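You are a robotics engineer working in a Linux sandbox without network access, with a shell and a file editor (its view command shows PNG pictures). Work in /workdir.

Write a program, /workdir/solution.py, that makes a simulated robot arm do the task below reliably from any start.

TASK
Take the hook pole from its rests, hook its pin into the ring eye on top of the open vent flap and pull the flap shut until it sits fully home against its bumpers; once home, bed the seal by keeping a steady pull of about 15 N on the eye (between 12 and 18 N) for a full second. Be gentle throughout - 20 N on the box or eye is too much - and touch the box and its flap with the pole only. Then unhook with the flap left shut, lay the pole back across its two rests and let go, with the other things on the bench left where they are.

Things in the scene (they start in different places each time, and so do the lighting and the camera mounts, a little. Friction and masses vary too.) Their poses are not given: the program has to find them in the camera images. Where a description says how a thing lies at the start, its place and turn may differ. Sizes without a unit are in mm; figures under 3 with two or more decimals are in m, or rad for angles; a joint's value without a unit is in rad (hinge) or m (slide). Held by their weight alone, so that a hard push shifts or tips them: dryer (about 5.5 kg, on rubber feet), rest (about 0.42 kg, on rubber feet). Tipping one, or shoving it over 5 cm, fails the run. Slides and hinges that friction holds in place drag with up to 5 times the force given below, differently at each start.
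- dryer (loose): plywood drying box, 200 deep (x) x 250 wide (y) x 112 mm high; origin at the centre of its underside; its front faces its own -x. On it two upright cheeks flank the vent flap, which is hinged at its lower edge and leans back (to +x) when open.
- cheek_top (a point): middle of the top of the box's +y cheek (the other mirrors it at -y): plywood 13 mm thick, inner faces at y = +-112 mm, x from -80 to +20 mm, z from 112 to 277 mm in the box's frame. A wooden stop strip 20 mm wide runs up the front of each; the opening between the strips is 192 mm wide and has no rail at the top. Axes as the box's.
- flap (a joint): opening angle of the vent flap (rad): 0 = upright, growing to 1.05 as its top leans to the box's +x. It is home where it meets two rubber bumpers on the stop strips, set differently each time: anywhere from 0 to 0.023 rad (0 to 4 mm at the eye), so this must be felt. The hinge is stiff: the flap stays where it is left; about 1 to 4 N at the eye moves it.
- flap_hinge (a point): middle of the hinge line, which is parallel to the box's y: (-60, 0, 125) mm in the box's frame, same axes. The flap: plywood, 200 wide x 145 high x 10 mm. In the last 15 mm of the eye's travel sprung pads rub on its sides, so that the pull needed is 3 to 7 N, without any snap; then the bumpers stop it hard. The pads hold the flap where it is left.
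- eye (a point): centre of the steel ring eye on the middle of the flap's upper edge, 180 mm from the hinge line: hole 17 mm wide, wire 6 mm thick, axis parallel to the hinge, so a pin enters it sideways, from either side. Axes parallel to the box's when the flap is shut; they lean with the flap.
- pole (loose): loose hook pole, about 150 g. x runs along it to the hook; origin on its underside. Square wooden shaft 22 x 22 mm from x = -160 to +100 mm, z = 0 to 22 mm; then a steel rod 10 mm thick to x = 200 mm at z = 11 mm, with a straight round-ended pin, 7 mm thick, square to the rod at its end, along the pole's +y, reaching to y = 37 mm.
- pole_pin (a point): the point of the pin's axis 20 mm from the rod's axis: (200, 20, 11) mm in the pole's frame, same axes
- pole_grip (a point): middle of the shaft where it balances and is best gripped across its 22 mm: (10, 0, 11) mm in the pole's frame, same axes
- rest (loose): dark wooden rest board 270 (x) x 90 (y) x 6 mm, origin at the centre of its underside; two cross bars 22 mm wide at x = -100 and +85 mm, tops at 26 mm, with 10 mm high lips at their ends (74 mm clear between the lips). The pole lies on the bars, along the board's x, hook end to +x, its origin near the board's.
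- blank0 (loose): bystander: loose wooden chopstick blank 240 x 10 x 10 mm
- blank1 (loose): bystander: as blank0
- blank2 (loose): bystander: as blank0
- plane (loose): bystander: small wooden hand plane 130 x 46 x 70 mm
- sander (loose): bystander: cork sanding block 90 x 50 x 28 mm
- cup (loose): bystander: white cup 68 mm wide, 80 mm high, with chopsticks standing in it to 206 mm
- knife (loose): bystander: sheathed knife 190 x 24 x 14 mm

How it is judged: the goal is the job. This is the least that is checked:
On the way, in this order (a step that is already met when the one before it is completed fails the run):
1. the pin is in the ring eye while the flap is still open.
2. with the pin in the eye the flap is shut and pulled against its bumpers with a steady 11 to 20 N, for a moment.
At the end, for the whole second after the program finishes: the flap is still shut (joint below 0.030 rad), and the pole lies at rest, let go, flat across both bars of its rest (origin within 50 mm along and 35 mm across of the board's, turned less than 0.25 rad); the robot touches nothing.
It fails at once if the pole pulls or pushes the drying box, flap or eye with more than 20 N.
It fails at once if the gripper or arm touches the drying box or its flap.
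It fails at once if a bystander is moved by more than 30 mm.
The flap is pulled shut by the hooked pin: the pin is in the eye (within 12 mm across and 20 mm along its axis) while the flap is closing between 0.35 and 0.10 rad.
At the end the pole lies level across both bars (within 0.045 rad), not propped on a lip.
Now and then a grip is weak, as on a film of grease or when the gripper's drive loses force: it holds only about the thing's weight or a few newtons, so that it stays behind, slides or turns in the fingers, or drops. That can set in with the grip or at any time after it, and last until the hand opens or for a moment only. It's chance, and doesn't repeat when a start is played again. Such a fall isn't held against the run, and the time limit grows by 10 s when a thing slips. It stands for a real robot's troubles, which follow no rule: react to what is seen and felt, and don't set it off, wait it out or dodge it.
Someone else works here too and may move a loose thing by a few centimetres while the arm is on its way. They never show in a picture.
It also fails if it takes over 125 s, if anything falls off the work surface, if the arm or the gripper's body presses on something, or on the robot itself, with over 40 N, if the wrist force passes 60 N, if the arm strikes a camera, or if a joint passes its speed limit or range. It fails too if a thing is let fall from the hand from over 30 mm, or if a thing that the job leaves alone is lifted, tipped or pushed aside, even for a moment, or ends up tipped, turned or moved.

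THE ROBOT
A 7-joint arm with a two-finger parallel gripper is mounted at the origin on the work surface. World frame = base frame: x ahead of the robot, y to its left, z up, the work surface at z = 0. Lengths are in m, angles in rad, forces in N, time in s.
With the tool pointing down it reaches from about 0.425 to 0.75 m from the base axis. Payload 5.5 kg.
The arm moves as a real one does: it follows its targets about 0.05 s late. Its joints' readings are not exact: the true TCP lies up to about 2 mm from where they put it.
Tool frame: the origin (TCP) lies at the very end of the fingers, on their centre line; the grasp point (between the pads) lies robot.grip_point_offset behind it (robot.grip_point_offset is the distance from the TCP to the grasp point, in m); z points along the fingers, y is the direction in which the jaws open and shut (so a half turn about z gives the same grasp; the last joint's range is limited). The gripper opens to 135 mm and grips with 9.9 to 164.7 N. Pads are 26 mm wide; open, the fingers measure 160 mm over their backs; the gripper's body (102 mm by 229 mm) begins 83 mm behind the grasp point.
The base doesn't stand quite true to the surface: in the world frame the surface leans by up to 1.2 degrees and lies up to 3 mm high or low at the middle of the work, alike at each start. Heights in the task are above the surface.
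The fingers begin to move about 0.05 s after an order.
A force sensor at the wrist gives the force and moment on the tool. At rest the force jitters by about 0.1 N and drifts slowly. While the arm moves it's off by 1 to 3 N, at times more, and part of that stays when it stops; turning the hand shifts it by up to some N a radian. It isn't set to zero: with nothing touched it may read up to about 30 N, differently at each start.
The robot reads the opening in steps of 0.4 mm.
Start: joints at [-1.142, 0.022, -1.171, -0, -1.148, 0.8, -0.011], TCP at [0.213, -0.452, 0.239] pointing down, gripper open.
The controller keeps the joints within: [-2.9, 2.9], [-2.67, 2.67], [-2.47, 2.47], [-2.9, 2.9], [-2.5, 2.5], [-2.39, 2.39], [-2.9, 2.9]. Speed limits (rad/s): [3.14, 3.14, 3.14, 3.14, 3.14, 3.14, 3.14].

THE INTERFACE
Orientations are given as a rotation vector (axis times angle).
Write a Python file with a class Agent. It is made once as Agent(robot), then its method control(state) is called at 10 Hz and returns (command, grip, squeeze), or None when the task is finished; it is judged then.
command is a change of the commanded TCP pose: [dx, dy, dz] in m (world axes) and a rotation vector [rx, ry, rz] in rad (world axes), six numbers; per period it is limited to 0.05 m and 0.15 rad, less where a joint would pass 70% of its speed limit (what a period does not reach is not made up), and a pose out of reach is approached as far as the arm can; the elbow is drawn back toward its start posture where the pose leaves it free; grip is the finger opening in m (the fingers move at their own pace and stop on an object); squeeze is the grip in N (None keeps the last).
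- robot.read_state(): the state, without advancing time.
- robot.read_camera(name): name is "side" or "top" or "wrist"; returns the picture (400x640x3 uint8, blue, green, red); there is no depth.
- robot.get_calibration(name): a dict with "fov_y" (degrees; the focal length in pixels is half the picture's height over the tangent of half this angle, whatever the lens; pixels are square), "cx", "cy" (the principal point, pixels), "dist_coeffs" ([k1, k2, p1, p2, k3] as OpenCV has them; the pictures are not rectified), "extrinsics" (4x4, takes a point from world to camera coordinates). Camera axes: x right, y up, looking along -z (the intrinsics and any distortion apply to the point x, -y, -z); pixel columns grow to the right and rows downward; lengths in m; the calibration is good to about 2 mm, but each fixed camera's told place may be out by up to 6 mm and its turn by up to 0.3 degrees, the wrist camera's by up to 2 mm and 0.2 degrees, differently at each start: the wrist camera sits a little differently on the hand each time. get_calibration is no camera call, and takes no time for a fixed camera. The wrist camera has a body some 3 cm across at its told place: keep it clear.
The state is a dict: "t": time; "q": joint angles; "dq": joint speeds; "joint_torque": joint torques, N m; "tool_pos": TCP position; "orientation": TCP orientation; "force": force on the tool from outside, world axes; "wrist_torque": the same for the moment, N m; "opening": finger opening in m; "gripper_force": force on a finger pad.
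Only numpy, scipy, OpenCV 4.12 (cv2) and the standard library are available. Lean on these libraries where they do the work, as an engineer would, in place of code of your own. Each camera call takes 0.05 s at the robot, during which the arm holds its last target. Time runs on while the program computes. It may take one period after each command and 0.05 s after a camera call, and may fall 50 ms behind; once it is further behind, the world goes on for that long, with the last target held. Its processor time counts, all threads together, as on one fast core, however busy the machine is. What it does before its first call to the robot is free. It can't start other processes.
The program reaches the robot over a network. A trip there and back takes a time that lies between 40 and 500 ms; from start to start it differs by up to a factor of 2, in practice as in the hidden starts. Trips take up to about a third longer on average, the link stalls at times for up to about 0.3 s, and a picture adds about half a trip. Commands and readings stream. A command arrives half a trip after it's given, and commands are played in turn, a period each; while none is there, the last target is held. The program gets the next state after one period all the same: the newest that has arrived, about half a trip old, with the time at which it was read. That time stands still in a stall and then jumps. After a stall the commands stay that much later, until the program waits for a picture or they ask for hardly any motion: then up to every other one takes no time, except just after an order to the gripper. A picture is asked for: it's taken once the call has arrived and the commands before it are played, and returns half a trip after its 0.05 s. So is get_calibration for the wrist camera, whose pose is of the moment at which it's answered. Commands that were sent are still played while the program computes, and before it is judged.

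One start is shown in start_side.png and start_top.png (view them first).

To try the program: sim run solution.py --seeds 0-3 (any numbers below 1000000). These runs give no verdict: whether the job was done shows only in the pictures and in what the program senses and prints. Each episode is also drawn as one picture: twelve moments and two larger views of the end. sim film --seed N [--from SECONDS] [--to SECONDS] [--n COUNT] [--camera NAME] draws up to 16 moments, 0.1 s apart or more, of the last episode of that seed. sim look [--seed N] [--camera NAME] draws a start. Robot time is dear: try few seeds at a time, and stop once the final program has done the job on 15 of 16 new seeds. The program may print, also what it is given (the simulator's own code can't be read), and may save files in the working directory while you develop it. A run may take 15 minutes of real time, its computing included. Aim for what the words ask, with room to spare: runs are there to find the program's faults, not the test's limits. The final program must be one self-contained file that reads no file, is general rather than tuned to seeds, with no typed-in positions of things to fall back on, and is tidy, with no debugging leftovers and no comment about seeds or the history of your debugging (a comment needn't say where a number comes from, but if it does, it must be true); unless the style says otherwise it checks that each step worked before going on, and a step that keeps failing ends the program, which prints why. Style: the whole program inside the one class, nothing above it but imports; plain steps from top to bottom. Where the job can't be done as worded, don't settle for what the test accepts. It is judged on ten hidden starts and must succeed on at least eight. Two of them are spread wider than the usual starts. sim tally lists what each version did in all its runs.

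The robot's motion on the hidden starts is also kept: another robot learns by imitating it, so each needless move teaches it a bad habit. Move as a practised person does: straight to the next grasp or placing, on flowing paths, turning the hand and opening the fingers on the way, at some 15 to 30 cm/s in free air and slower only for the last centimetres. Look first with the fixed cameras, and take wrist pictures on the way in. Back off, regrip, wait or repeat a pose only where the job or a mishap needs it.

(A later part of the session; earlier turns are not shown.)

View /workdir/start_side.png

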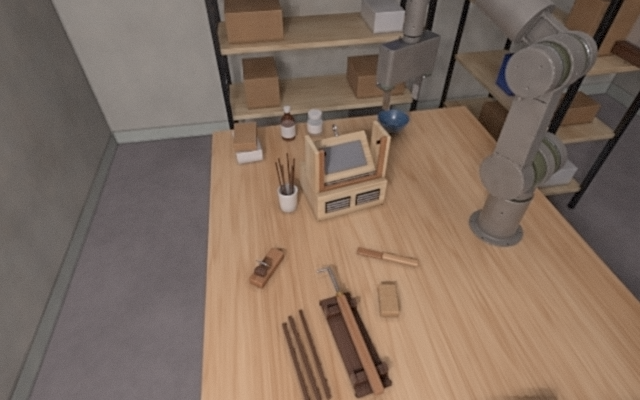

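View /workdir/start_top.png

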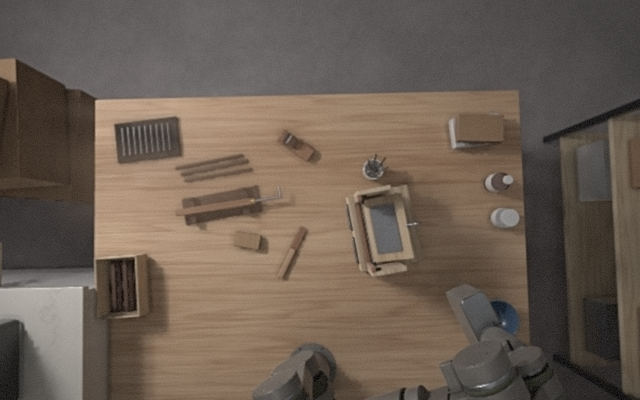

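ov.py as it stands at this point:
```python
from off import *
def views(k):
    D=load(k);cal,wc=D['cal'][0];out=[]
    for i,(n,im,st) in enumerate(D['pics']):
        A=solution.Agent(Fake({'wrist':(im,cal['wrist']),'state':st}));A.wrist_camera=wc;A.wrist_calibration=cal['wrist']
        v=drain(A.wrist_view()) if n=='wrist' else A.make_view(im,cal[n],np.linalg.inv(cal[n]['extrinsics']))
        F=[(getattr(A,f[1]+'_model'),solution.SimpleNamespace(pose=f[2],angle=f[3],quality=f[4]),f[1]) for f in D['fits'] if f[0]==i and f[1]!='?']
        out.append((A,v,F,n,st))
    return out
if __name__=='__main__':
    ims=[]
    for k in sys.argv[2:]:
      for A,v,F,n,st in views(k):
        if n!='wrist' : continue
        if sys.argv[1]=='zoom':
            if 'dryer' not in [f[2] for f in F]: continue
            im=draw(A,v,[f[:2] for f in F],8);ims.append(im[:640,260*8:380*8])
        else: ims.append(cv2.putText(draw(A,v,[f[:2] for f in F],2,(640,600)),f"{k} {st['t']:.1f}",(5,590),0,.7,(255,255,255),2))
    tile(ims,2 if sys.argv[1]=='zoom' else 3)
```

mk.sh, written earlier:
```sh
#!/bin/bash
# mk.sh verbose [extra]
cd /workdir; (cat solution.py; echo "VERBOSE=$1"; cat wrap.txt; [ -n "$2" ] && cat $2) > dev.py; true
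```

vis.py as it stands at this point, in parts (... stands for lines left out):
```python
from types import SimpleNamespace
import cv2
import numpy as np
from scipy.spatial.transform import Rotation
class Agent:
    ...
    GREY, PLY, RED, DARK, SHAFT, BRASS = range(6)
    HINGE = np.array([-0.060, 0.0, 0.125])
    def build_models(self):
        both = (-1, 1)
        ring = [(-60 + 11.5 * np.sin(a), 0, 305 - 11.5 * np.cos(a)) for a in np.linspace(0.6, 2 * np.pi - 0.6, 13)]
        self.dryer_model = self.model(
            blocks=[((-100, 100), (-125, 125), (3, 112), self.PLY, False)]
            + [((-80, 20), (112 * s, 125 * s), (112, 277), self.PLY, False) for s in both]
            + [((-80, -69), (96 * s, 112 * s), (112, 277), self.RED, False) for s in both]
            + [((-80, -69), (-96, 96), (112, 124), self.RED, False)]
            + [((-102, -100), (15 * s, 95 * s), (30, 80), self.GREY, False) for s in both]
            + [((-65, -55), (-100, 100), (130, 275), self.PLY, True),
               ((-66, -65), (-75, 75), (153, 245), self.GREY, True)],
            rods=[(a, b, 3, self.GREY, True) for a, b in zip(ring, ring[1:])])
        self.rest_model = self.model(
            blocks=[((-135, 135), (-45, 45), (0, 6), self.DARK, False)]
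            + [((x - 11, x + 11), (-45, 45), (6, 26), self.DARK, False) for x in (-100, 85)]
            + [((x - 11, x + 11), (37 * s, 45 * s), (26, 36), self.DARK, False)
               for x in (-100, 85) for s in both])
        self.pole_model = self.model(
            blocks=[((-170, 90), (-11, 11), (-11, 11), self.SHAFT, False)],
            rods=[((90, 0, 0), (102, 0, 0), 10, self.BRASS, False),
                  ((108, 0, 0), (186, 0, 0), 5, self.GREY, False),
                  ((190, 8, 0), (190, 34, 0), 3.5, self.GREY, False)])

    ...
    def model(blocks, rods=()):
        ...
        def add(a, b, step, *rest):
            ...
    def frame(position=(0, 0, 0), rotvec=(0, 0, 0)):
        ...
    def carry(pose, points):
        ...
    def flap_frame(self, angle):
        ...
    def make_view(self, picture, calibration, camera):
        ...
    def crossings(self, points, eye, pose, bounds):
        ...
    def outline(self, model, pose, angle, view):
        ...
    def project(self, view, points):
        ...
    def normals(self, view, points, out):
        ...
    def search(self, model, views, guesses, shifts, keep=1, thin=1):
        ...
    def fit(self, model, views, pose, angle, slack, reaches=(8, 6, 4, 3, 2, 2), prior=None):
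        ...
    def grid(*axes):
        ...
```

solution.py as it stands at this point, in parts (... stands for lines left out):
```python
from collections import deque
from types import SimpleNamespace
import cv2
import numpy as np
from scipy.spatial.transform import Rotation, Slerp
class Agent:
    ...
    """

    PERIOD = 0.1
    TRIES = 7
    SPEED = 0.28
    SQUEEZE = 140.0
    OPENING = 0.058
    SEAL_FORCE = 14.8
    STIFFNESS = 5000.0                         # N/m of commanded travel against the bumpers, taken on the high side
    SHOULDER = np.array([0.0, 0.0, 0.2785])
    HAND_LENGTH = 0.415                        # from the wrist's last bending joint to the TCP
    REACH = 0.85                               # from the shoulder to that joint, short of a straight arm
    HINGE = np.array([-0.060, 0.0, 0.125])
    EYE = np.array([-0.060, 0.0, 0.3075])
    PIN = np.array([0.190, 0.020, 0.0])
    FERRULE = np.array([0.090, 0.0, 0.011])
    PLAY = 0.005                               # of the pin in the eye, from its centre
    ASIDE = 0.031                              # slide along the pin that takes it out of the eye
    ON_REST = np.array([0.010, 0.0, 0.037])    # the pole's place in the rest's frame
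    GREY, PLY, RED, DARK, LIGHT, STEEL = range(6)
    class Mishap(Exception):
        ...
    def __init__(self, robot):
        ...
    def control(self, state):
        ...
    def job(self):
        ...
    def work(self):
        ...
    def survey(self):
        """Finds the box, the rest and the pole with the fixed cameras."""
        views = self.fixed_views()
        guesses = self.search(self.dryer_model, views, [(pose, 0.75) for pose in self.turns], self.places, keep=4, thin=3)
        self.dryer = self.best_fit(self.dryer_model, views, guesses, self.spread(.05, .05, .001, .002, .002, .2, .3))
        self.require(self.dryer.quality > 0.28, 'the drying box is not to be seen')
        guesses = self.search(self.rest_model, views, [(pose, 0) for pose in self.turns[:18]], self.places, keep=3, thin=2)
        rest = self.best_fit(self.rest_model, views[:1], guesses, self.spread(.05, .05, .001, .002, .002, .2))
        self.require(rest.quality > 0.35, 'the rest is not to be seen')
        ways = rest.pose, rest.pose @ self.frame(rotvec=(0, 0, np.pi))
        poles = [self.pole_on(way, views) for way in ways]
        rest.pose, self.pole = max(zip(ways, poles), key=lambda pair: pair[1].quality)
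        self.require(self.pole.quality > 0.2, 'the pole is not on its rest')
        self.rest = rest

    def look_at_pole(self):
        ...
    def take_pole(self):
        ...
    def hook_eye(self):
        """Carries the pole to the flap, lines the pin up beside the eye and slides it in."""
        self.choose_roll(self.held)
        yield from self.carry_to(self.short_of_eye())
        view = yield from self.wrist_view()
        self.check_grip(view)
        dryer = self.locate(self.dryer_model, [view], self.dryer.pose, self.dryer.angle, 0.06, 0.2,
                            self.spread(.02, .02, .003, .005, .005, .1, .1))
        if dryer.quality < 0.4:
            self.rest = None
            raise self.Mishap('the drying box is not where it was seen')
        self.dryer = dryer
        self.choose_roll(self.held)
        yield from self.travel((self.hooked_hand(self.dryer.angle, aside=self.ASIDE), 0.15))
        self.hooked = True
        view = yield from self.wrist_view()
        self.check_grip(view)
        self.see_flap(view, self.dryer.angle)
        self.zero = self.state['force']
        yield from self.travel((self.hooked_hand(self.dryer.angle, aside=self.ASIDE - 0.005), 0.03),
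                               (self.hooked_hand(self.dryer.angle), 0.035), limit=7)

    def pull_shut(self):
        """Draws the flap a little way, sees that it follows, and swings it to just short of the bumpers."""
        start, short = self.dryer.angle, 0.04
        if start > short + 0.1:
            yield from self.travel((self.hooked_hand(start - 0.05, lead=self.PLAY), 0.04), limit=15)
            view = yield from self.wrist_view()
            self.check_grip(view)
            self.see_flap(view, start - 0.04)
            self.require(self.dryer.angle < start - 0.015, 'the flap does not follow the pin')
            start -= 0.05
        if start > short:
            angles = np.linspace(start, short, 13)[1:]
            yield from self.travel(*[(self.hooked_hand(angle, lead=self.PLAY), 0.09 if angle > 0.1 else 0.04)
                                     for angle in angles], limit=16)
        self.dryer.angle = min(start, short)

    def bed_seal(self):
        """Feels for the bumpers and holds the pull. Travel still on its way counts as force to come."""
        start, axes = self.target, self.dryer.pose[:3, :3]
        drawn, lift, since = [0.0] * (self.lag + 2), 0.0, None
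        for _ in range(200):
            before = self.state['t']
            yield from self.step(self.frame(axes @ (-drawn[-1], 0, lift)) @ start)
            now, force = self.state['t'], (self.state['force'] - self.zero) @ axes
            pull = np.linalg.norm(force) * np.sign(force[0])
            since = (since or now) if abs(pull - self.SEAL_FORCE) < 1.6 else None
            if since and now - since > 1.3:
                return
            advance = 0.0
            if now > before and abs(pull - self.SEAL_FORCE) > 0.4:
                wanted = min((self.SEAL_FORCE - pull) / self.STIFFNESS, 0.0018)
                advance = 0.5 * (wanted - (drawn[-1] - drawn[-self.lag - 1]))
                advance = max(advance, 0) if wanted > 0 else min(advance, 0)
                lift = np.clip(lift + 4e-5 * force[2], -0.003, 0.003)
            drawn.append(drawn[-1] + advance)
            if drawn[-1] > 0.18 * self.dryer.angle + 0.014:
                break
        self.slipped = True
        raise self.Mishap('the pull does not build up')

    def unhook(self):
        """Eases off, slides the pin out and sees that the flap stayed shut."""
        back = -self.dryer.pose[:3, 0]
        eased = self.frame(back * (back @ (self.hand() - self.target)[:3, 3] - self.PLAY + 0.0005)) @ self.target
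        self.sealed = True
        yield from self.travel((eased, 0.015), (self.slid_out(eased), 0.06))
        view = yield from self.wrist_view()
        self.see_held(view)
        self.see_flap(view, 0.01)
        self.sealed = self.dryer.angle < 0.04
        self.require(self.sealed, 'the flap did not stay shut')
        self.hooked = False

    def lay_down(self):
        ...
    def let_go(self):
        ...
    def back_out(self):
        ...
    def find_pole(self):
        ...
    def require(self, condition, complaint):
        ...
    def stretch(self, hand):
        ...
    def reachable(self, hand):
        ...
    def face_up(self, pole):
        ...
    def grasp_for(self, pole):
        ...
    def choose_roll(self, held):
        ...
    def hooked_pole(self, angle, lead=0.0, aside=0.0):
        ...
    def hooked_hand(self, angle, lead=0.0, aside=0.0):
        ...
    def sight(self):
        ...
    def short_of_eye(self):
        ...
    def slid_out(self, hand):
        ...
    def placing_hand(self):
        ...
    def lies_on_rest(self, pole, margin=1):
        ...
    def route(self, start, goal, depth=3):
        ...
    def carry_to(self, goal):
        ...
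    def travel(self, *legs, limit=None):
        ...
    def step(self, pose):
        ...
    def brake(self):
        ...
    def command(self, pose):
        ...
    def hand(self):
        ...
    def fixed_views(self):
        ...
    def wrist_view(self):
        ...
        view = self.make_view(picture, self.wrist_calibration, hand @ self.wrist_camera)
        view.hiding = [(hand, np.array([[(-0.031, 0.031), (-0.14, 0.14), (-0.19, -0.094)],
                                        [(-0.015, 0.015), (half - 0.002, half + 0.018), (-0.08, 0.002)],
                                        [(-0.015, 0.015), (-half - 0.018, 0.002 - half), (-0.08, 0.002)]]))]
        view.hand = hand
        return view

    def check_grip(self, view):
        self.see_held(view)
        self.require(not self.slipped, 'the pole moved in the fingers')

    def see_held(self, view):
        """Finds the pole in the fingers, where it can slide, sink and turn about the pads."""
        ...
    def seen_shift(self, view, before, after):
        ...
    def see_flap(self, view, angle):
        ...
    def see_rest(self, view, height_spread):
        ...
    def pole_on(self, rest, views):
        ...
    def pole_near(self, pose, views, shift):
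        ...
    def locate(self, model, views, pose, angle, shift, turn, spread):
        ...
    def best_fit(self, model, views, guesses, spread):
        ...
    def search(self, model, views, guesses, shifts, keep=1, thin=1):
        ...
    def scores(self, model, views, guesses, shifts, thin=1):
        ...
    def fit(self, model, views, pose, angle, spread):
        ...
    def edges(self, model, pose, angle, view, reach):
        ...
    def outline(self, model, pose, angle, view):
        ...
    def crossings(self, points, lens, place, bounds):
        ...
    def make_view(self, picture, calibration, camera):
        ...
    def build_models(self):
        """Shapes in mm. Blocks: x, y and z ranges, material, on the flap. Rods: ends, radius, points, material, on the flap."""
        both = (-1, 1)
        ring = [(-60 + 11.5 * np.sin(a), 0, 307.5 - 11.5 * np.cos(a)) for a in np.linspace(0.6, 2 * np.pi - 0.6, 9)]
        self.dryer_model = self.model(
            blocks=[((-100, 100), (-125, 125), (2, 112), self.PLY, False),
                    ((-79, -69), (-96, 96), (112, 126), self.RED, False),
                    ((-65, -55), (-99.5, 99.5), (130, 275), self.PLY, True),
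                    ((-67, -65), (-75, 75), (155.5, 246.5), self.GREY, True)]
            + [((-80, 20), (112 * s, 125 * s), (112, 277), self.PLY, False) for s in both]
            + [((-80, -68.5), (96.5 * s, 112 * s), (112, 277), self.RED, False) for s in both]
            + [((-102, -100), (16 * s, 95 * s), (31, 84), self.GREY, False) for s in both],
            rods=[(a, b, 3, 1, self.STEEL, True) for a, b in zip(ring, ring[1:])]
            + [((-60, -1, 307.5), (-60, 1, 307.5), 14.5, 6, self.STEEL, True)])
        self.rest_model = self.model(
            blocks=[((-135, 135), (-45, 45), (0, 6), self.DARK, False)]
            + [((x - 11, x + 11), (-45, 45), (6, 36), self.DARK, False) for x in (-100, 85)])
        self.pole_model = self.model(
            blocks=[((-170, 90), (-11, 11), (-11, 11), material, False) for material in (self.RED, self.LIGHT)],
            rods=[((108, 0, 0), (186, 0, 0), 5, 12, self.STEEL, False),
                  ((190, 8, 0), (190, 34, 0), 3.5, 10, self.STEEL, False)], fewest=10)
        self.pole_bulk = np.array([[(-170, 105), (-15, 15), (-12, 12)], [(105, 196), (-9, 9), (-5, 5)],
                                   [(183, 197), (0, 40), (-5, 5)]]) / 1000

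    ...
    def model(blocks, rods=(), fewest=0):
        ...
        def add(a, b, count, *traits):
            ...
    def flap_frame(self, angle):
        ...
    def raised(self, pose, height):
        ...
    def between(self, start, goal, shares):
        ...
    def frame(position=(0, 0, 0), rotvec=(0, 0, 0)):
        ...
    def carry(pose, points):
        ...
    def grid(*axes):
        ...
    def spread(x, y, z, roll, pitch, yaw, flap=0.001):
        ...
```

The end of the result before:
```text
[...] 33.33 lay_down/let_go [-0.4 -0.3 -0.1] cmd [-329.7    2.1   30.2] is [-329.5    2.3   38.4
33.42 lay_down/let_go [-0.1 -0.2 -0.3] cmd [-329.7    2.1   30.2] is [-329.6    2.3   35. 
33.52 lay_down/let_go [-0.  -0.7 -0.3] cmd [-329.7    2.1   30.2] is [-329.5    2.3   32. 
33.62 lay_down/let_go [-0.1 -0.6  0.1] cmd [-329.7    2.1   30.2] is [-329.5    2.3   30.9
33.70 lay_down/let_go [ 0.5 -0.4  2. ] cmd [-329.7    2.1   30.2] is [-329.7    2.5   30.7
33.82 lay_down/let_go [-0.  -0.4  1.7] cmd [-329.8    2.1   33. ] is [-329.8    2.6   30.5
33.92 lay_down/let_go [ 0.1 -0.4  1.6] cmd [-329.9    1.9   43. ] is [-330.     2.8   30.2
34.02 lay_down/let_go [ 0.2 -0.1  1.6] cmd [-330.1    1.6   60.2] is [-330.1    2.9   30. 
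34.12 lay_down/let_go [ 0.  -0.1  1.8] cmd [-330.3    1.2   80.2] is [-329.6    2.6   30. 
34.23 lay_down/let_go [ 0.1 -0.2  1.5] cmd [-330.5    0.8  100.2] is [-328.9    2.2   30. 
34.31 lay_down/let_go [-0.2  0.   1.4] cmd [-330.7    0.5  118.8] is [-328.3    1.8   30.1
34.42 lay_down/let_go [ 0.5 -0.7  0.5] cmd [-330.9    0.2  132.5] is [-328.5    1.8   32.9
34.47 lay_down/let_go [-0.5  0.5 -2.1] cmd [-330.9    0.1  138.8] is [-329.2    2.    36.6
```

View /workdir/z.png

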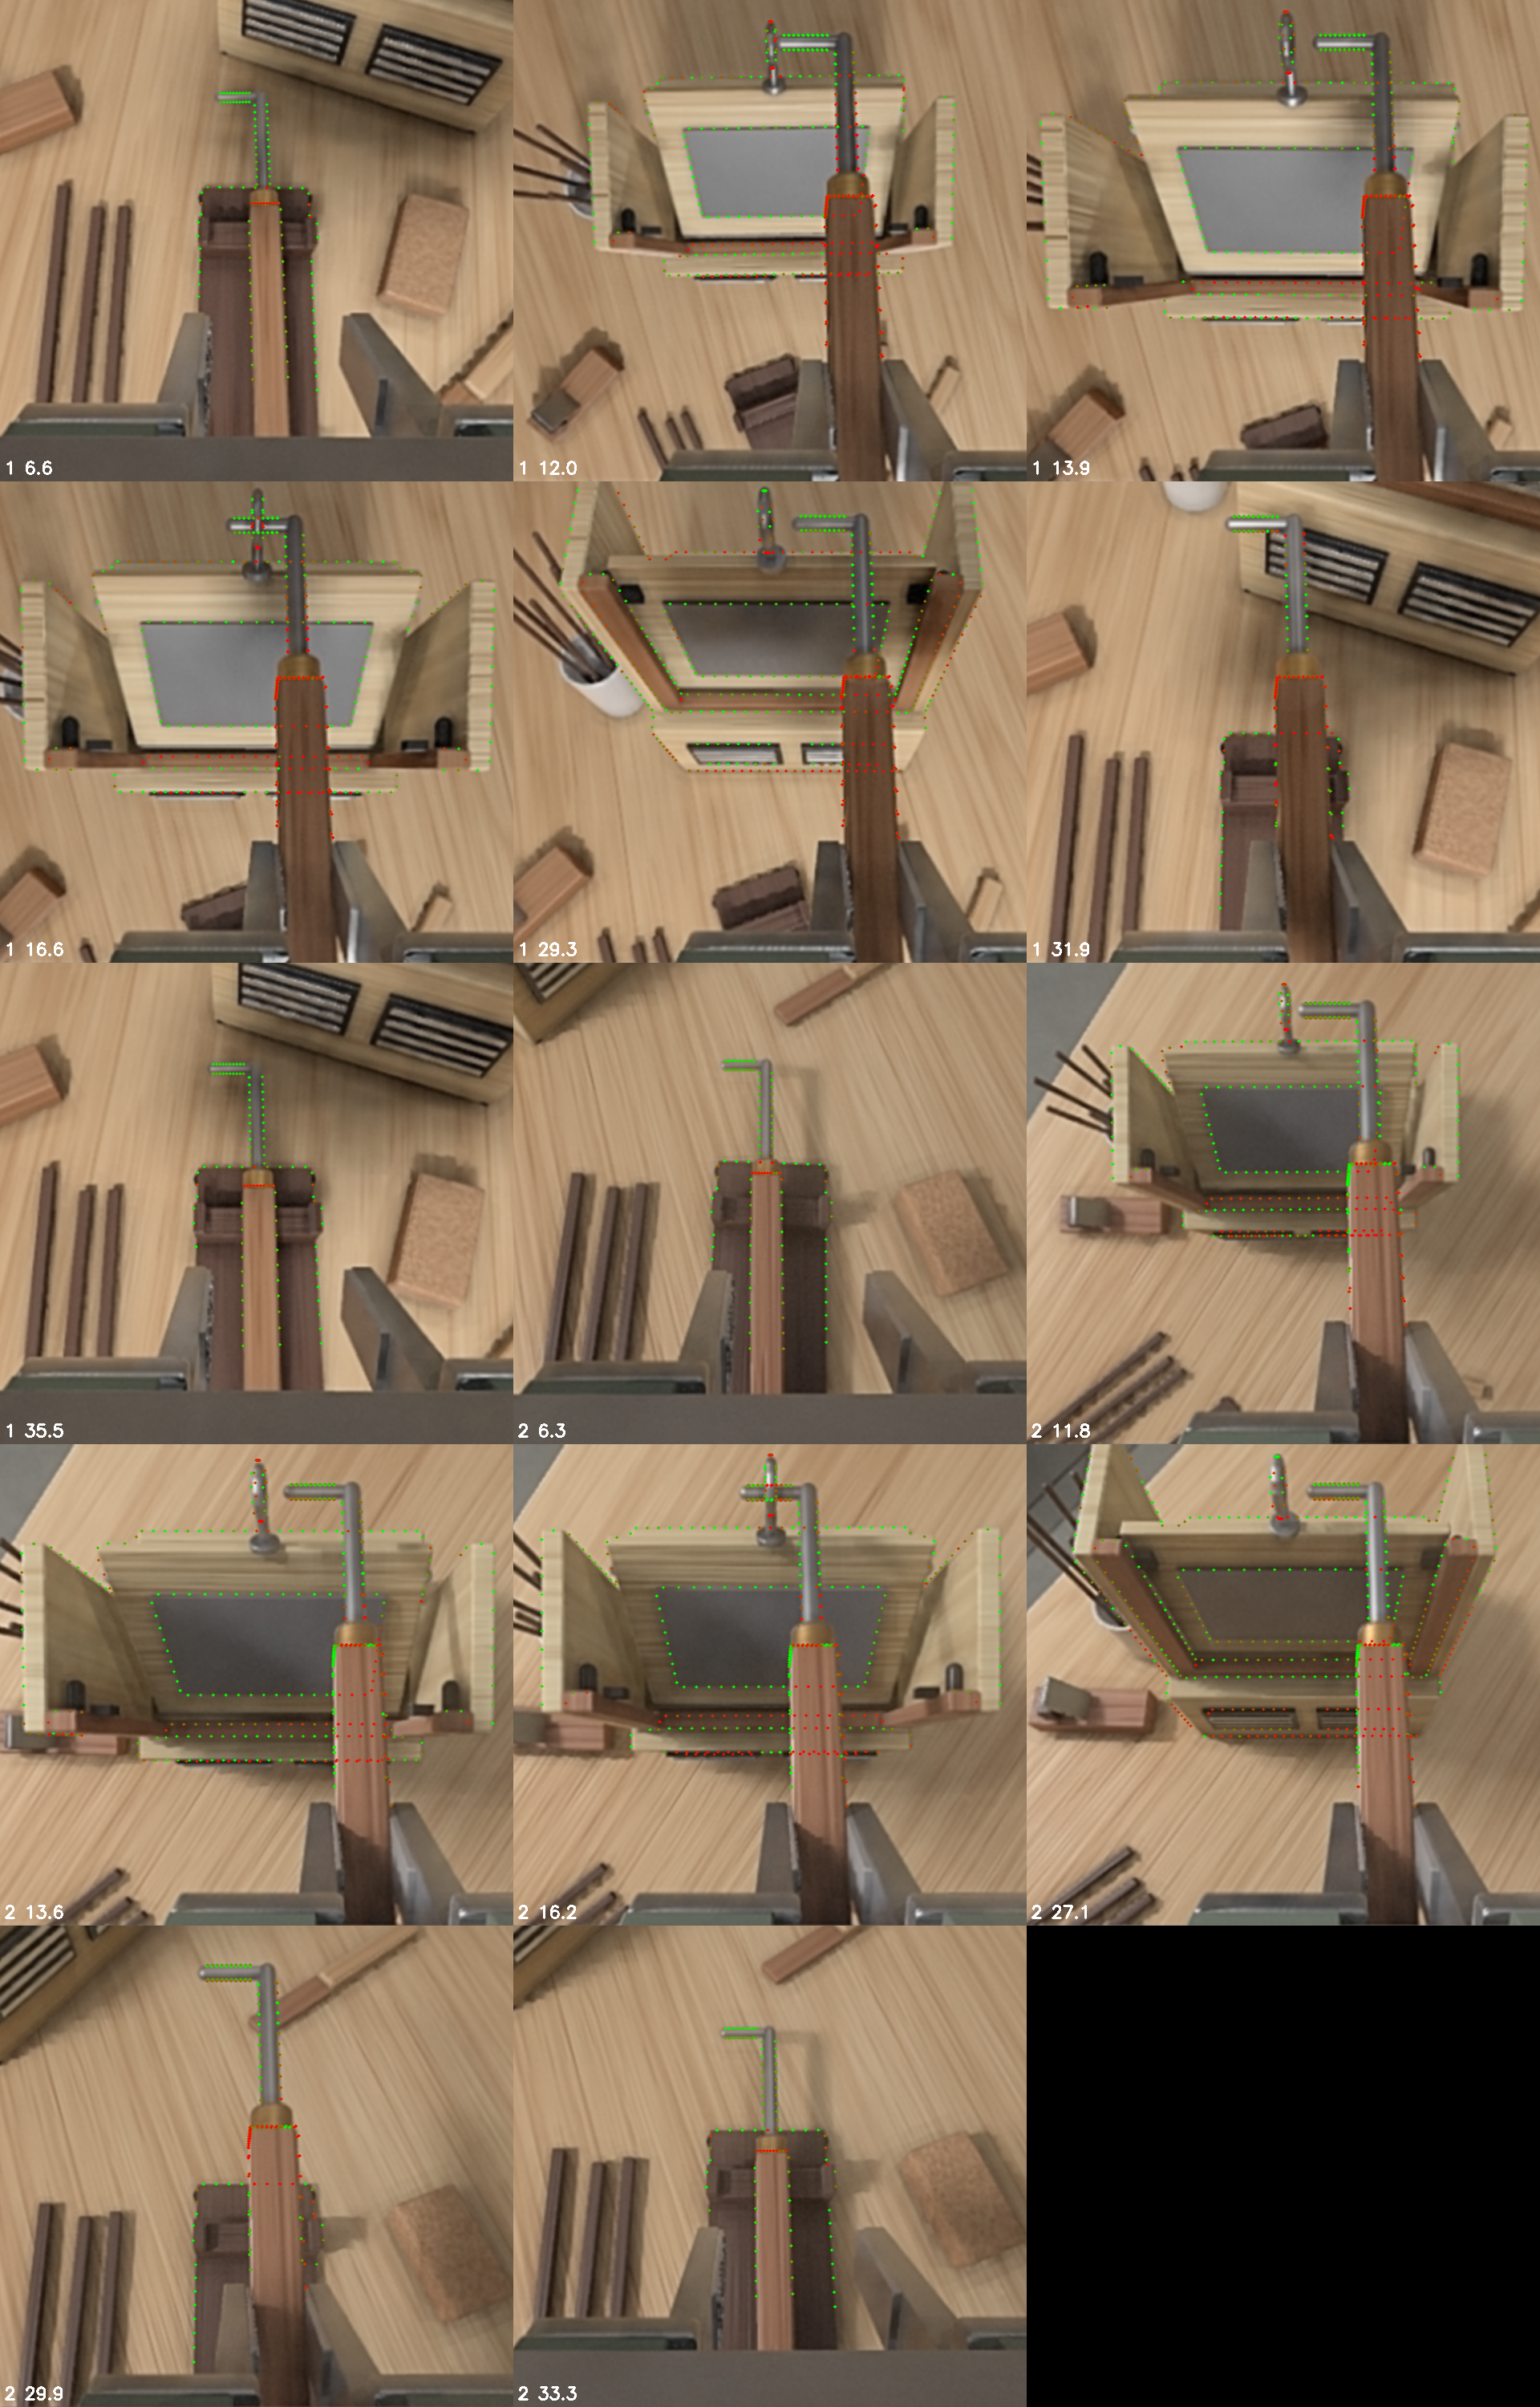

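```bash
cd /workdir; cat > t4.py <<'E'
from ov import *
ims=[]
for k in (0,1,2,3):
  for A,v,F,n,st in views(k):
    P=[f for m,f,nm in F if nm=='pole']
    if n!='wrist' or not P or st['opening']>.03: continue
    f=P[0];T=np.linalg.solve(v.camera,f.pose)
    def px(p):
        p=A.carry(T,np.array(p)/1e3);return p[:,:2]/p[:,2:]*v.focal+v.centre
    im=A.robot.d['wrist'][0]
    def col(p):
        u=px(p).astype('f4');c=cv2.remap(v.colour,u[None,:,0],u[None,:,1],1)[0].mean(0);return np.linalg.solve(np.array([[0.11, 0.59, 0.3], [-1, 0, 1], [2, -4.8, 2.8]]),c)
    s=col([(82,y,11) for y in range(-6,7)]);b=col([(96,y,9) for y in range(-5,6)]);d=np.log(s+20)-np.log(b+20)
    J,e,m=A.edges(A.pole_model,f.pose,0,v,3);loc,out,mat,hg=A.outline(A.pole_model,f.pose,0,v);u=px(loc*1e3);ins=((u>4)&(u<v.size-5)).all(1);loc,mat,out=loc[ins],mat[ins],out[ins]
    emm=e/np.linalg.norm(J[:,:3],axis=1)*1e3
    def w(sel): return f'{(emm[sel]@m[sel])/(m[sel].sum()+1e-6):5.2f}/{m[sel].mean():.2f}'
    print(k,round(st['t'],1),s.round(),b.round(),(d[0]-d[1]).round(2),(d[2]-d[1]).round(2),'end',w((mat==A.RED)&(out[:,0]>.5)),'L',w((mat==A.RED)&(out[:,1]>.5)),'R',w((mat==A.RED)&(out[:,1]<-.5)),'rod',w((mat==A.STEEL)&(out[:,1]>.7)),w((mat==A.STEEL)&(out[:,1]<-.7)),'pin',w((mat==A.STEEL)&(out[:,0]>.3)),w((mat==A.STEEL)&(out[:,0]<-.3)))
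  ims.append(cv2.resize(im[:200,290:410],None,fx=4,fy=4,interpolation=cv2.INTER_CUBIC))
tile(ims,4)
E
python3 t4.py
```

View /workdir/z.png

```text
0 11.2 [47. 64. 93.] [ 44.  78. 101.] 0.19 0.08 end -0.79/0.52 L -0.12/0.91 R -0.36/0.56 rod -0.51/0.41 -0.86/0.33 pin -0.05/0.99 -0.19/0.95
0 12.7 [47. 66. 96.] [ 46.  81. 104.] 0.17 0.09 end -0.55/0.63 L -0.25/0.84 R -0.68/0.54 rod -0.51/0.52 -0.94/0.35 pin -0.10/0.99 -0.28/0.90
0 16.7 [45. 64. 93.] [ 54.  90. 111.] 0.14 0.12 end -0.38/0.71 L -0.42/0.75 R -0.51/0.63 rod -0.26/0.82 -0.42/0.64 pin -0.17/0.77 -0.95/0.45
0 32.8 [45. 64. 93.] [ 53.  89. 110.] 0.14 0.11 end -0.14/0.80 L -0.28/0.79 R -0.42/0.63 rod -0.24/0.86 -0.37/0.63 pin -0.38/0.84 -0.49/0.77
0 35.5 [45. 64. 93.] [ 55.  92. 115.] 0.15 0.11 end  0.01/0.91 L -0.28/0.59 R -0.23/0.46 rod -0.55/0.75 -0.61/0.71 pin -0.42/0.82 -0.44/0.80
1 12.0 [ 56.  76. 104.] [ 54.  91. 117.] 0.18 0.05 end -0.24/0.82 L -0.13/0.91 R -0.60/0.56 rod -0.41/0.45 -0.91/0.25 pin -0.01/1.00 -0.44/0.81
1 13.9 [ 57.  77. 106.] [ 52.  88. 114.] 0.18 0.05 end -0.28/0.77 L -0.24/0.85 R -0.66/0.53 rod -0.38/0.64 -1.01/0.40 pin -0.05/0.99 -0.68/0.64
1 16.6 [ 54.  73. 100.] [ 52.  88. 114.] 0.18 0.04 end -0.19/0.83 L -0.24/0.89 R -0.45/0.76 rod -0.48/0.52 -1.11/0.33 pin -0.12/0.86 -0.46/0.77
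1 29.3 [ 55.  74. 102.] [ 57.  94. 120.] 0.17 0.06 end -0.35/0.74 L -0.24/0.76 R -0.47/0.65 rod -0.19/0.86 -0.39/0.65 pin -0.07/0.99 -0.77/0.58
1 31.9 [ 56.  76. 105.] [ 60. 101. 132.] 0.18 0.04 end -0.26/0.82 L -0.16/0.64 R -0.19/0.31 rod -0.20/0.76 -0.38/0.63 pin -0.12/0.98 -0.82/0.51
2 11.8 [ 80. 103. 141.] [ 71. 109. 139.] 0.14 0.07 end -0.33/0.83 L -0.16/0.86 R -0.25/0.86 rod -0.15/0.76 -0.40/0.68 pin -0.24/0.93 -1.04/0.44
2 13.6 [ 84. 108. 148.] [ 74. 113. 144.] 0.14 0.06 end -0.30/0.84 L -0.19/0.89 R -0.35/0.71 rod -0.26/0.81 -0.92/0.45 pin -0.21/0.94 -1.13/0.40
2 16.2 [ 83. 107. 147.] [ 74. 112. 144.] 0.14 0.06 end -0.32/0.84 L -0.15/0.89 R -0.40/0.59 rod -0.28/0.76 -0.78/0.49 pin -0.35/0.62 -0.80/0.48
2 27.1 [ 86. 110. 150.] [ 86. 131. 165.] 0.15 0.07 end -0.33/0.85 L -0.20/0.74 R -0.31/0.68 rod -0.14/0.97 -0.29/0.79 pin -0.19/0.96 -1.31/0.33
2 29.9 [ 86. 110. 148.] [ 72. 108. 139.] 0.13 0.05 end -0.37/0.79 L -0.79/0.49 R -0.40/0.50 rod -0.32/0.86 -0.96/0.45 pin -0.15/0.97 -1.15/0.39
3 11.2 [48. 63. 84.] [37. 65. 84.] 0.2 0.03 end -0.14/0.85 L -0.41/0.77 R -0.73/0.55 rod -0.56/0.41 -1.03/0.41 pin -0.08/0.99 -0.65/0.67
3 12.9 [48. 63. 85.] [37. 65. 84.] 0.19 0.04 end -0.18/0.84 L -0.20/0.85 R -0.95/0.33 rod -0.38/0.60 -1.32/0.25 pin -0.13/0.98 -0.57/0.71
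3 15.6 [49. 64. 86.] [38. 66. 85.] 0.19 0.04 end -0.16/0.80 L -0.29/0.81 R -0.95/0.39 rod -0.44/0.55 -1.25/0.25 pin -0.09/0.89 -0.63/0.62
3 25.9 [51. 66. 88.] [40. 70. 88.] 0.2 0.04 end -0.18/0.86 L -0.38/0.70 R -1.39/0.25 rod -0.06/0.80 -0.40/0.60 pin -0.08/0.99 -0.81/0.56
3 28.2 [49. 64. 86.] [42. 74. 95.] 0.21 0.03 end -0.24/0.77 L -0.30/0.68 R -0.07/0.44 rod -0.23/0.92 -0.79/0.57 pin  0.17/0.27 -0.44/0.80
```

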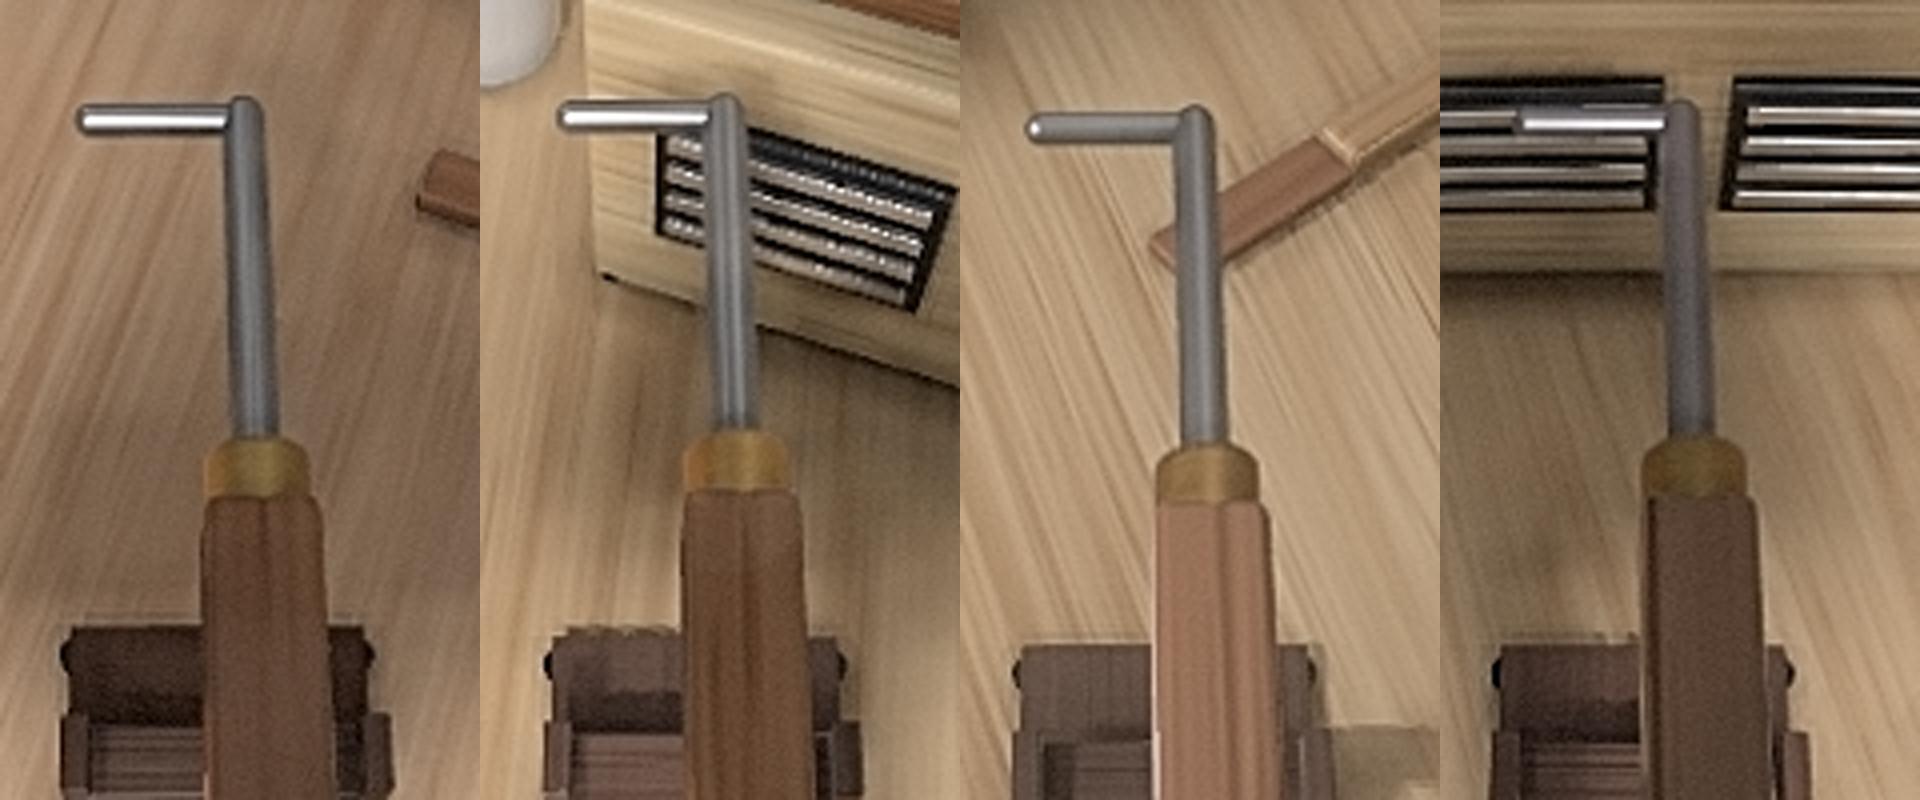

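```bash
cd /workdir; python3 - <<'E'
s=open('solution.py').read()
def rep(a,b):
    global s
    assert a in s,a
    s=s.replace(a,b)
rep("((-170, 90), (-11, 11), (-11, 11), material","((-170, 89.3), (-10.55, 10.55), (-10.7, 10.7), material")
rep("(186, 0, 0), 5, 12","(186, 0, 0), 4.5, 12");rep("(190, 34, 0), 3.5, 10","(190, 34, 0), 3.1, 10")
rep("""zip(ring, ring[1:])]
            + [((-60, -1, 307.5), (-60, 1, 307.5), 14.5, 6, self.STEEL, True)])""","zip(ring, ring[1:])])")
rep("(a, b, 3, 1, self.STEEL","(a, b, 2.6, 1, self.STEEL")
rep("307.5 - 11.5","307 - 11.5");rep("0.3075])","0.307])       # 2 mm above its true place, as the box's outline is fitted a little low")
rep("start, short = self.dryer.angle, 0.04","start, short = self.dryer.angle, 0.022")
rep("start - 0.05, lead","start - 0.055, lead");rep("start - 0.015","start - 0.012");rep("start -= 0.05","start -= 0.055")
rep("angles = np.linspace(start, short, 13)[1:]","angles = np.linspace(start, short, 21)[1:]")
rep("SEAL_FORCE = 14.8","SEAL_FORCE = 15.0")
rep("abs(pull - self.SEAL_FORCE) < 1.6","abs(pull - self.SEAL_FORCE) < 1.5");rep("now - since > 1.3","now - since > 1.2")
rep("""abs(pull - self.SEAL_FORCE) > 0.4:
                wanted = min((self.SEAL_FORCE - pull) / self.STIFFNESS, 0.0018)
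                advance = 0.5 *""","""abs(pull - self.SEAL_FORCE) > 0.5:
                wanted = min((self.SEAL_FORCE + 0.4 - pull) / self.STIFFNESS, 0.0018)
                advance = 0.7 *""")
rep("self.dryer.angle < 0.04","self.dryer.angle < 0.035")
a=s.index("        guesses = self.search(self.dryer_model, views, [(pose, 0.75)");b=s.index("        ways = rest.pose")
s=s[:a]+"        self.find_dryer(views, 0.75)\n        rest = self.find_rest(views)\n"+s[b:]
rep("""            self.rest = None
            raise""","""            self.find_dryer(self.fixed_views(), self.dryer.angle)
            raise""")
rep("    def check_grip(self","""    def find_dryer(self, views, angle):
        guesses = self.search(self.dryer_model, views, [(pose, angle) for pose in self.turns], self.places, keep=4, thin=3)
        dryer = self.best_fit(self.dryer_model, views, guesses, self.spread(.05, .05, .001, .002, .002, .2, .3))
        self.require(dryer.quality > 0.28, 'the drying box is not to be seen')
        self.dryer = dryer

    def find_rest(self, views):
        \"\"\"The rest's pose, but for a half turn.\"\"\"
        guesses = self.search(self.rest_model, views, [(pose, 0) for pose in self.turns[:18]], self.places, keep=3, thin=2)
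        rest = self.best_fit(self.rest_model, views[:1], guesses, self.spread(.05, .05, .001, .002, .002, .2))
        self.require(rest.quality > 0.35, 'the rest is not to be seen')
        return rest

    def check_grip(self""")
open('solution.py','w').write(s)
s=open('wrap.txt').read()
s=s.replace("        if out is None: print('end; roll',round(np.degrees(getattr(s,'roll',0))))","""        if out is None: s._summary()""")
s+='''    def _summary(s):
        L=s.log;f=lambda ph:[(l[0]['t'],np.linalg.norm(l[0]['force']-l[4])) for l in L if l[2] in ph and l[4] is not None]
        mx=lambda ph:round(max([x[1] for x in f(ph)]+[0]),1)
        S=np.array(f(('bed_seal','unhook'))+[(0,0)]);ok=S[(S[:,1]>13)&(S[:,1]<17),0]
        U=[l for l in L if l[2]=='lay_down' and l[4] is not None];B=s.dryer.pose[:3,:3]
        arc=[(l[0]['force']-l[4])@B for l in L if l[2]=='bed_seal'][:1]
        print(f"SUM roll {np.degrees(s.roll):.0f} lag {s.lag} hookF {mx(('hook_eye',))} pullF {mx(('pull_shut',))} sealF {mx(('bed_seal','unhook'))} held {np.ptp(ok) if len(ok) else 0:.1f}s sealT {len(f(('bed_seal',)))/10} arcF {np.round(arc,1)} tare {((U[2][0]['force']-U[2][4])@B).round(1) if len(U)>2 else ''}",
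              'flap',[round(float(x[3]),3) for x in s.fits if x[1]=='dryer'],'minq',{n:round(float(min(x[4] for x in s.fits[4:] if x[1]==n)),2) for n in('dryer','rest','pole') if any(x[1]==n for x in s.fits[4:])})
        for n in('dryer','rest'):
            P=[x[2] for x in s.fits if x[1]==n];d=max(np.linalg.norm((a-b)[:2,3]) for a,b in zip(P,P[1:])) if len(P)>1 else 0
            if d>.014: print('MOVED',n,[round(np.linalg.norm((a-b)[:2,3])*1e3) for a,b in zip(P,P[1:])])
'''
open('wrap.txt','w').write(s)
E
cat > t5.py <<'E'
from ov import *
for k in sys.argv[1:]:
  V=views(k);D=load(k);g=None
  for A,v,F,n,st in V:
    P=[f for m,f,nm in F if nm=='pole']
    if n!='wrist' or not P: continue
    if st['opening']>.03:
        if g is None:
            A.rest=[f for m,f,nm in F if nm=='rest'][0];p=A.pole_on(A.rest.pose,[v]);s=[l[0] for l in D['log'] if l[0]['gripper_force']>70][0]
            g=np.linalg.solve(A.frame(s['tool_pos'],s['orientation']),p.pose);sp=p.spread+A.spread(.0007,.003,.0007,.01,.003,.02)
        continue
    A.gripped=g;A.grip_spread=sp;R_=[];o=A.best_fit
    def bf(*a): R_.append(o(*a));return R_[-1]
    A.best_fit=bf;A.see_held(v);G=v.hand@g
    d=lambda T:(A.carry(np.linalg.solve(G,T),A.PIN)-A.PIN)*1e3
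    print(k,round(st['t'],1),A.slipped,d(v.hand@A.held),'loose',d(R_[0].pose),np.linalg.solve(G,R_[0].pose)[:3,3]*1e3,round(R_[0].quality,2),round(A.seen_shift(v,G,R_[0].pose)*1e3,1))
E
python3 t5.py 0 1 2 3; ./mk.sh 0; sim run dev.py --seeds 4-11 | grep -v "drawn\|printed"
```

```text
0 11.2 False [-1.1   0.27  1.32] loose [-2.86  0.6   3.2 ] [-2.77 -0.19  1.99] 0.51 1.2
0 12.7 False [-1.    0.47  1.28] loose [0.01 0.54 0.6 ] [ 0.2  -0.71 -3.78] 0.52 0.9
0 16.7 False [-1.09  0.22  2.87] loose [-1.68  0.45  4.09] [-1.57 -0.13  0.12] 0.53 1.9
0 32.8 False [-1.11  0.22  1.81] loose [-0.24  0.28  1.32] [-0.11 -0.44 -3.03] 0.57 0.8
0 35.5 False [-0.9   0.06  1.5 ] loose [-3.47  0.34  4.14] [-3.48  0.48  5.15] 0.56 0.7
1 12.0 False [-0.5  -0.05  1.74] loose [-2.37  0.16  3.71] [-2.38  0.24  3.66] 0.48 1.1
1 13.9 False [-0.6   0.16  1.95] loose [0.77 0.18 1.02] [ 0.9  -0.57 -3.23] 0.54 1.3
1 16.6 False [-0.38  0.02  0.8 ] loose [-2.14  0.18  2.57] [-2.14  0.17  3.38] 0.51 0.4
1 29.3 False [-0.35 -0.25  2.03] loose [-0.47 -0.16  2.43] [-0.48  0.01  0.61] 0.57 1.5
1 31.9 False [-0.28 -0.46  1.73] loose [-0.84 -0.22  2.61] [-0.87  0.03  1.58] 0.51 1.4
2 11.8 False [-1.17  1.26  0.67] loose [-5.25  1.47  4.63] [-5.21  1.39  8.2 ] 0.68 1.5
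2 13.6 False [-0.93  1.27  0.36] loose [ 3.91  0.89 -3.92] [  4.14   0.29 -11.86] 0.74 1.7
2 16.2 False [-0.75  1.24 -0.4 ] loose [ 3.59  0.86 -4.28] [  3.77   0.32 -11.05] 0.68 1.7
2 27.1 False [-1.03  1.18  0.78] loose [ 3.77  0.58 -3.44] [  3.94   0.45 -11.14] 0.73 1.5
2 29.9 False [-1.16  0.62  0.79] loose [ 3.68  0.38 -3.41] [  4.    -0.55 -12.47] 0.57 1.5
3 11.2 False [-0.25 -1.2   1.27] loose [ 1.78 -1.21 -0.37] [ 1.92 -2.01 -4.98] 0.54 1.5
3 12.9 False [-0.24 -1.24  1.26] loose [ 3.37 -1.41 -1.89] [ 3.58 -2.46 -8.05] 0.53 1.7
3 15.6 False [-0.36 -1.29  1.27] loose [ 1.9  -1.28 -0.55] [ 2.05 -2.14 -5.22] 0.51 1.6
3 25.9 False [-0.22 -1.47  1.6 ] loose [ 4.88 -1.92 -2.86] [  5.17  -2.97 -10.95] 0.55 2.2
3 28.2 False [-0.39 -0.52  1.85] loose [-3.67  0.02  5.83] [-3.3  -3.2   7.31] 0.44 2.5
seed 4: ran (30.59 s, 1.23 s of it while the program computed)
  peaks (forces smoothed over 0.04 s; joint_speed as a share of its limit): {'wrist_N': 15.17, 'joint_speed': 0.33}
    log 4
    Done: the flap is shut, its seal is bedded and the pole is back on its rest.
    SUM roll 24 lag 4 hookF 5.1 pullF 6.0 sealF 14.1 held 2.0s sealT 4.4 arcF [[ 5.9  0.  -3. ]] tare [-0.6  0.1 -3.3] flap [0.761, 0.748, 0.761, 0.721, 0.003] minq {'dryer': 0.57, 'rest': 0.6, 'pole': 0.45}
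seed 5: ran (46.41 s, 1.32 s of it while the program computed)
  peaks (forces smoothed over 0.04 s; joint_speed as a share of its limit): {'wrist_N': 14.72, 'joint_speed': 0.29}
    log 5
    At 11.3 s: the gripper lost its force.
    Done: the flap is shut, its seal is bedded and the pole is back on its rest.
    SUM roll 0 lag 6 hookF 1.4 pullF 7.2 sealF 14.8 held 2.8s sealT 5.8 arcF [[ 4.3  0.4 -1.3]] tare [ 0.1 -0.  -0.3] flap [0.552, 0.572, 0.547, 0.545, 0.488, -0.001] minq {'dryer': 0.37, 'rest': 0.53, 'pole': 0.5}
seed 6: ran (33.47 s, 1.29 s of it while the program computed)
  peaks (forces smoothed over 0.04 s; joint_speed as a share of its limit): {'wrist_N': 14.74, 'joint_speed': 0.3}
    log 7
    Done: the flap is shut, its seal is bedded and the pole is back on its rest.
    SUM roll 0 lag 5 hookF 2.1 pullF 6.3 sealF 14.7 held 2.1s sealT 5.6 arcF [[ 3.4 -0.   0.4]] tare [-0.4  0.1  0.4] flap [0.927, 0.887, 0.88, 0.834, 0.013] minq {'dryer': 0.52, 'rest': 0.51, 'pole': 0.44}
seed 7: ran (31.07 s, 5.11 s of it while the program computed)
  peaks (forces smoothed over 0.04 s; joint_speed as a share of its limit): {'wrist_N': 5.58, 'joint_speed': 0.3}
    log 6
    At 11.4 s: the drying box is not where it was seen.
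    At 14.2 s: the drying box is not where it was seen.
    At 17.0 s: the drying box is not where it was seen.
    At 19.7 s: the drying box is not where it was seen.
    At 22.5 s: the drying box is not where it was seen.
    At 25.3 s: the drying box is not where it was seen.
    At 28.2 s: the drying box is not where it was seen.
    Giving up: that was one mishap too many.
    SUM roll 0 lag 4 hookF 0 pullF 0 sealF 0 held 0.0s sealT 0.0 arcF [] tare  flap [0.653, 0.636, 0.654, 0.638, 0.652, 0.639, 0.651, 0.636, 0.652, 0.642, 0.652, 0.638, 0.652, 0.643, 0.652] minq {'dryer': 0.35, 'rest': 0.69, 'pole': 0.49}
seed 8: ran (53.03 s, 1.36 s of it while the program computed)
  peaks (forces smoothed over 0.04 s; joint_speed as a share of its limit): {'wrist_N': 14.83, 'joint_speed': 0.31}
    log 8
    At 9.7 s: the gripper lost its force.
    At 19.2 s: the gripper lost its force.
    Done: the flap is shut, its seal is bedded and the pole is back on its rest.
    SUM roll 0 lag 6 hookF 1.2 pullF 8.2 sealF 14.6 held 2.1s sealT 4.0 arcF [[9.5 1.5 0.1]] tare [ 0.1 -0.5  0.1] flap [0.827, 0.818, 0.817, 0.758, -0.014] minq {'dryer': 0.62, 'rest': 0.57, 'pole': 0.52}
seed 9: ran (31.17 s, 1.19 s of it while the program computed)
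  peaks (forces smoothed over 0.04 s; joint_speed as a share of its limit): {'wrist_N': 14.74, 'joint_speed': 0.31}
    log 9
    Done: the flap is shut, its seal is bedded and the pole is back on its rest.
    SUM roll 0 lag 4 hookF 1.4 pullF 8.9 sealF 14.6 held 2.1s sealT 4.5 arcF [[ 8.8  1.3 -0.2]] tare [ 0.   0.3 -0.5] flap [0.828, 0.798, 0.775, 0.735, 0.019] minq {'dryer': 0.67, 'rest': 0.62, 'pole': 0.47}
seed 10: ran (31.12 s, 1.05 s of it while the program computed)
  peaks (forces smoothed over 0.04 s; joint_speed as a share of its limit): {'wrist_N': 14.77, 'joint_speed': 0.31}
    log 10
    Done: the flap is shut, its seal is bedded and the pole is back on its rest.
    SUM roll 0 lag 6 hookF 1.7 pullF 9.2 sealF 14.9 held 2.1s sealT 4.6 arcF [[ 9.6  1.1 -0.8]] tare [ 0.2  0.1 -0.1] flap [0.755, 0.716, 0.711, 0.675, -0.015] minq {'dryer': 0.52, 'rest': 0.64, 'pole': 0.5}
seed 11: ran (28.17 s, 1.13 s of it while the program computed)
  peaks (forces smoothed over 0.04 s; joint_speed as a share of its limit): {'wrist_N': 14.79, 'joint_speed': 0.33}
    log 11
    Done: the flap is shut, its seal is bedded and the pole is back on its rest.
    SUM roll 9 lag 4 hookF 1.1 pullF 6.9 sealF 14.7 held 1.7s sealT 2.5 arcF [[ 9.5  1.  -1.8]] tare [-0.  -0.3 -0.2] flap [0.604, 0.603, 0.592, 0.552, 0.015] minq {'dryer': 0.58, 'rest': 0.59, 'pole': 0.51}
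8 run
```

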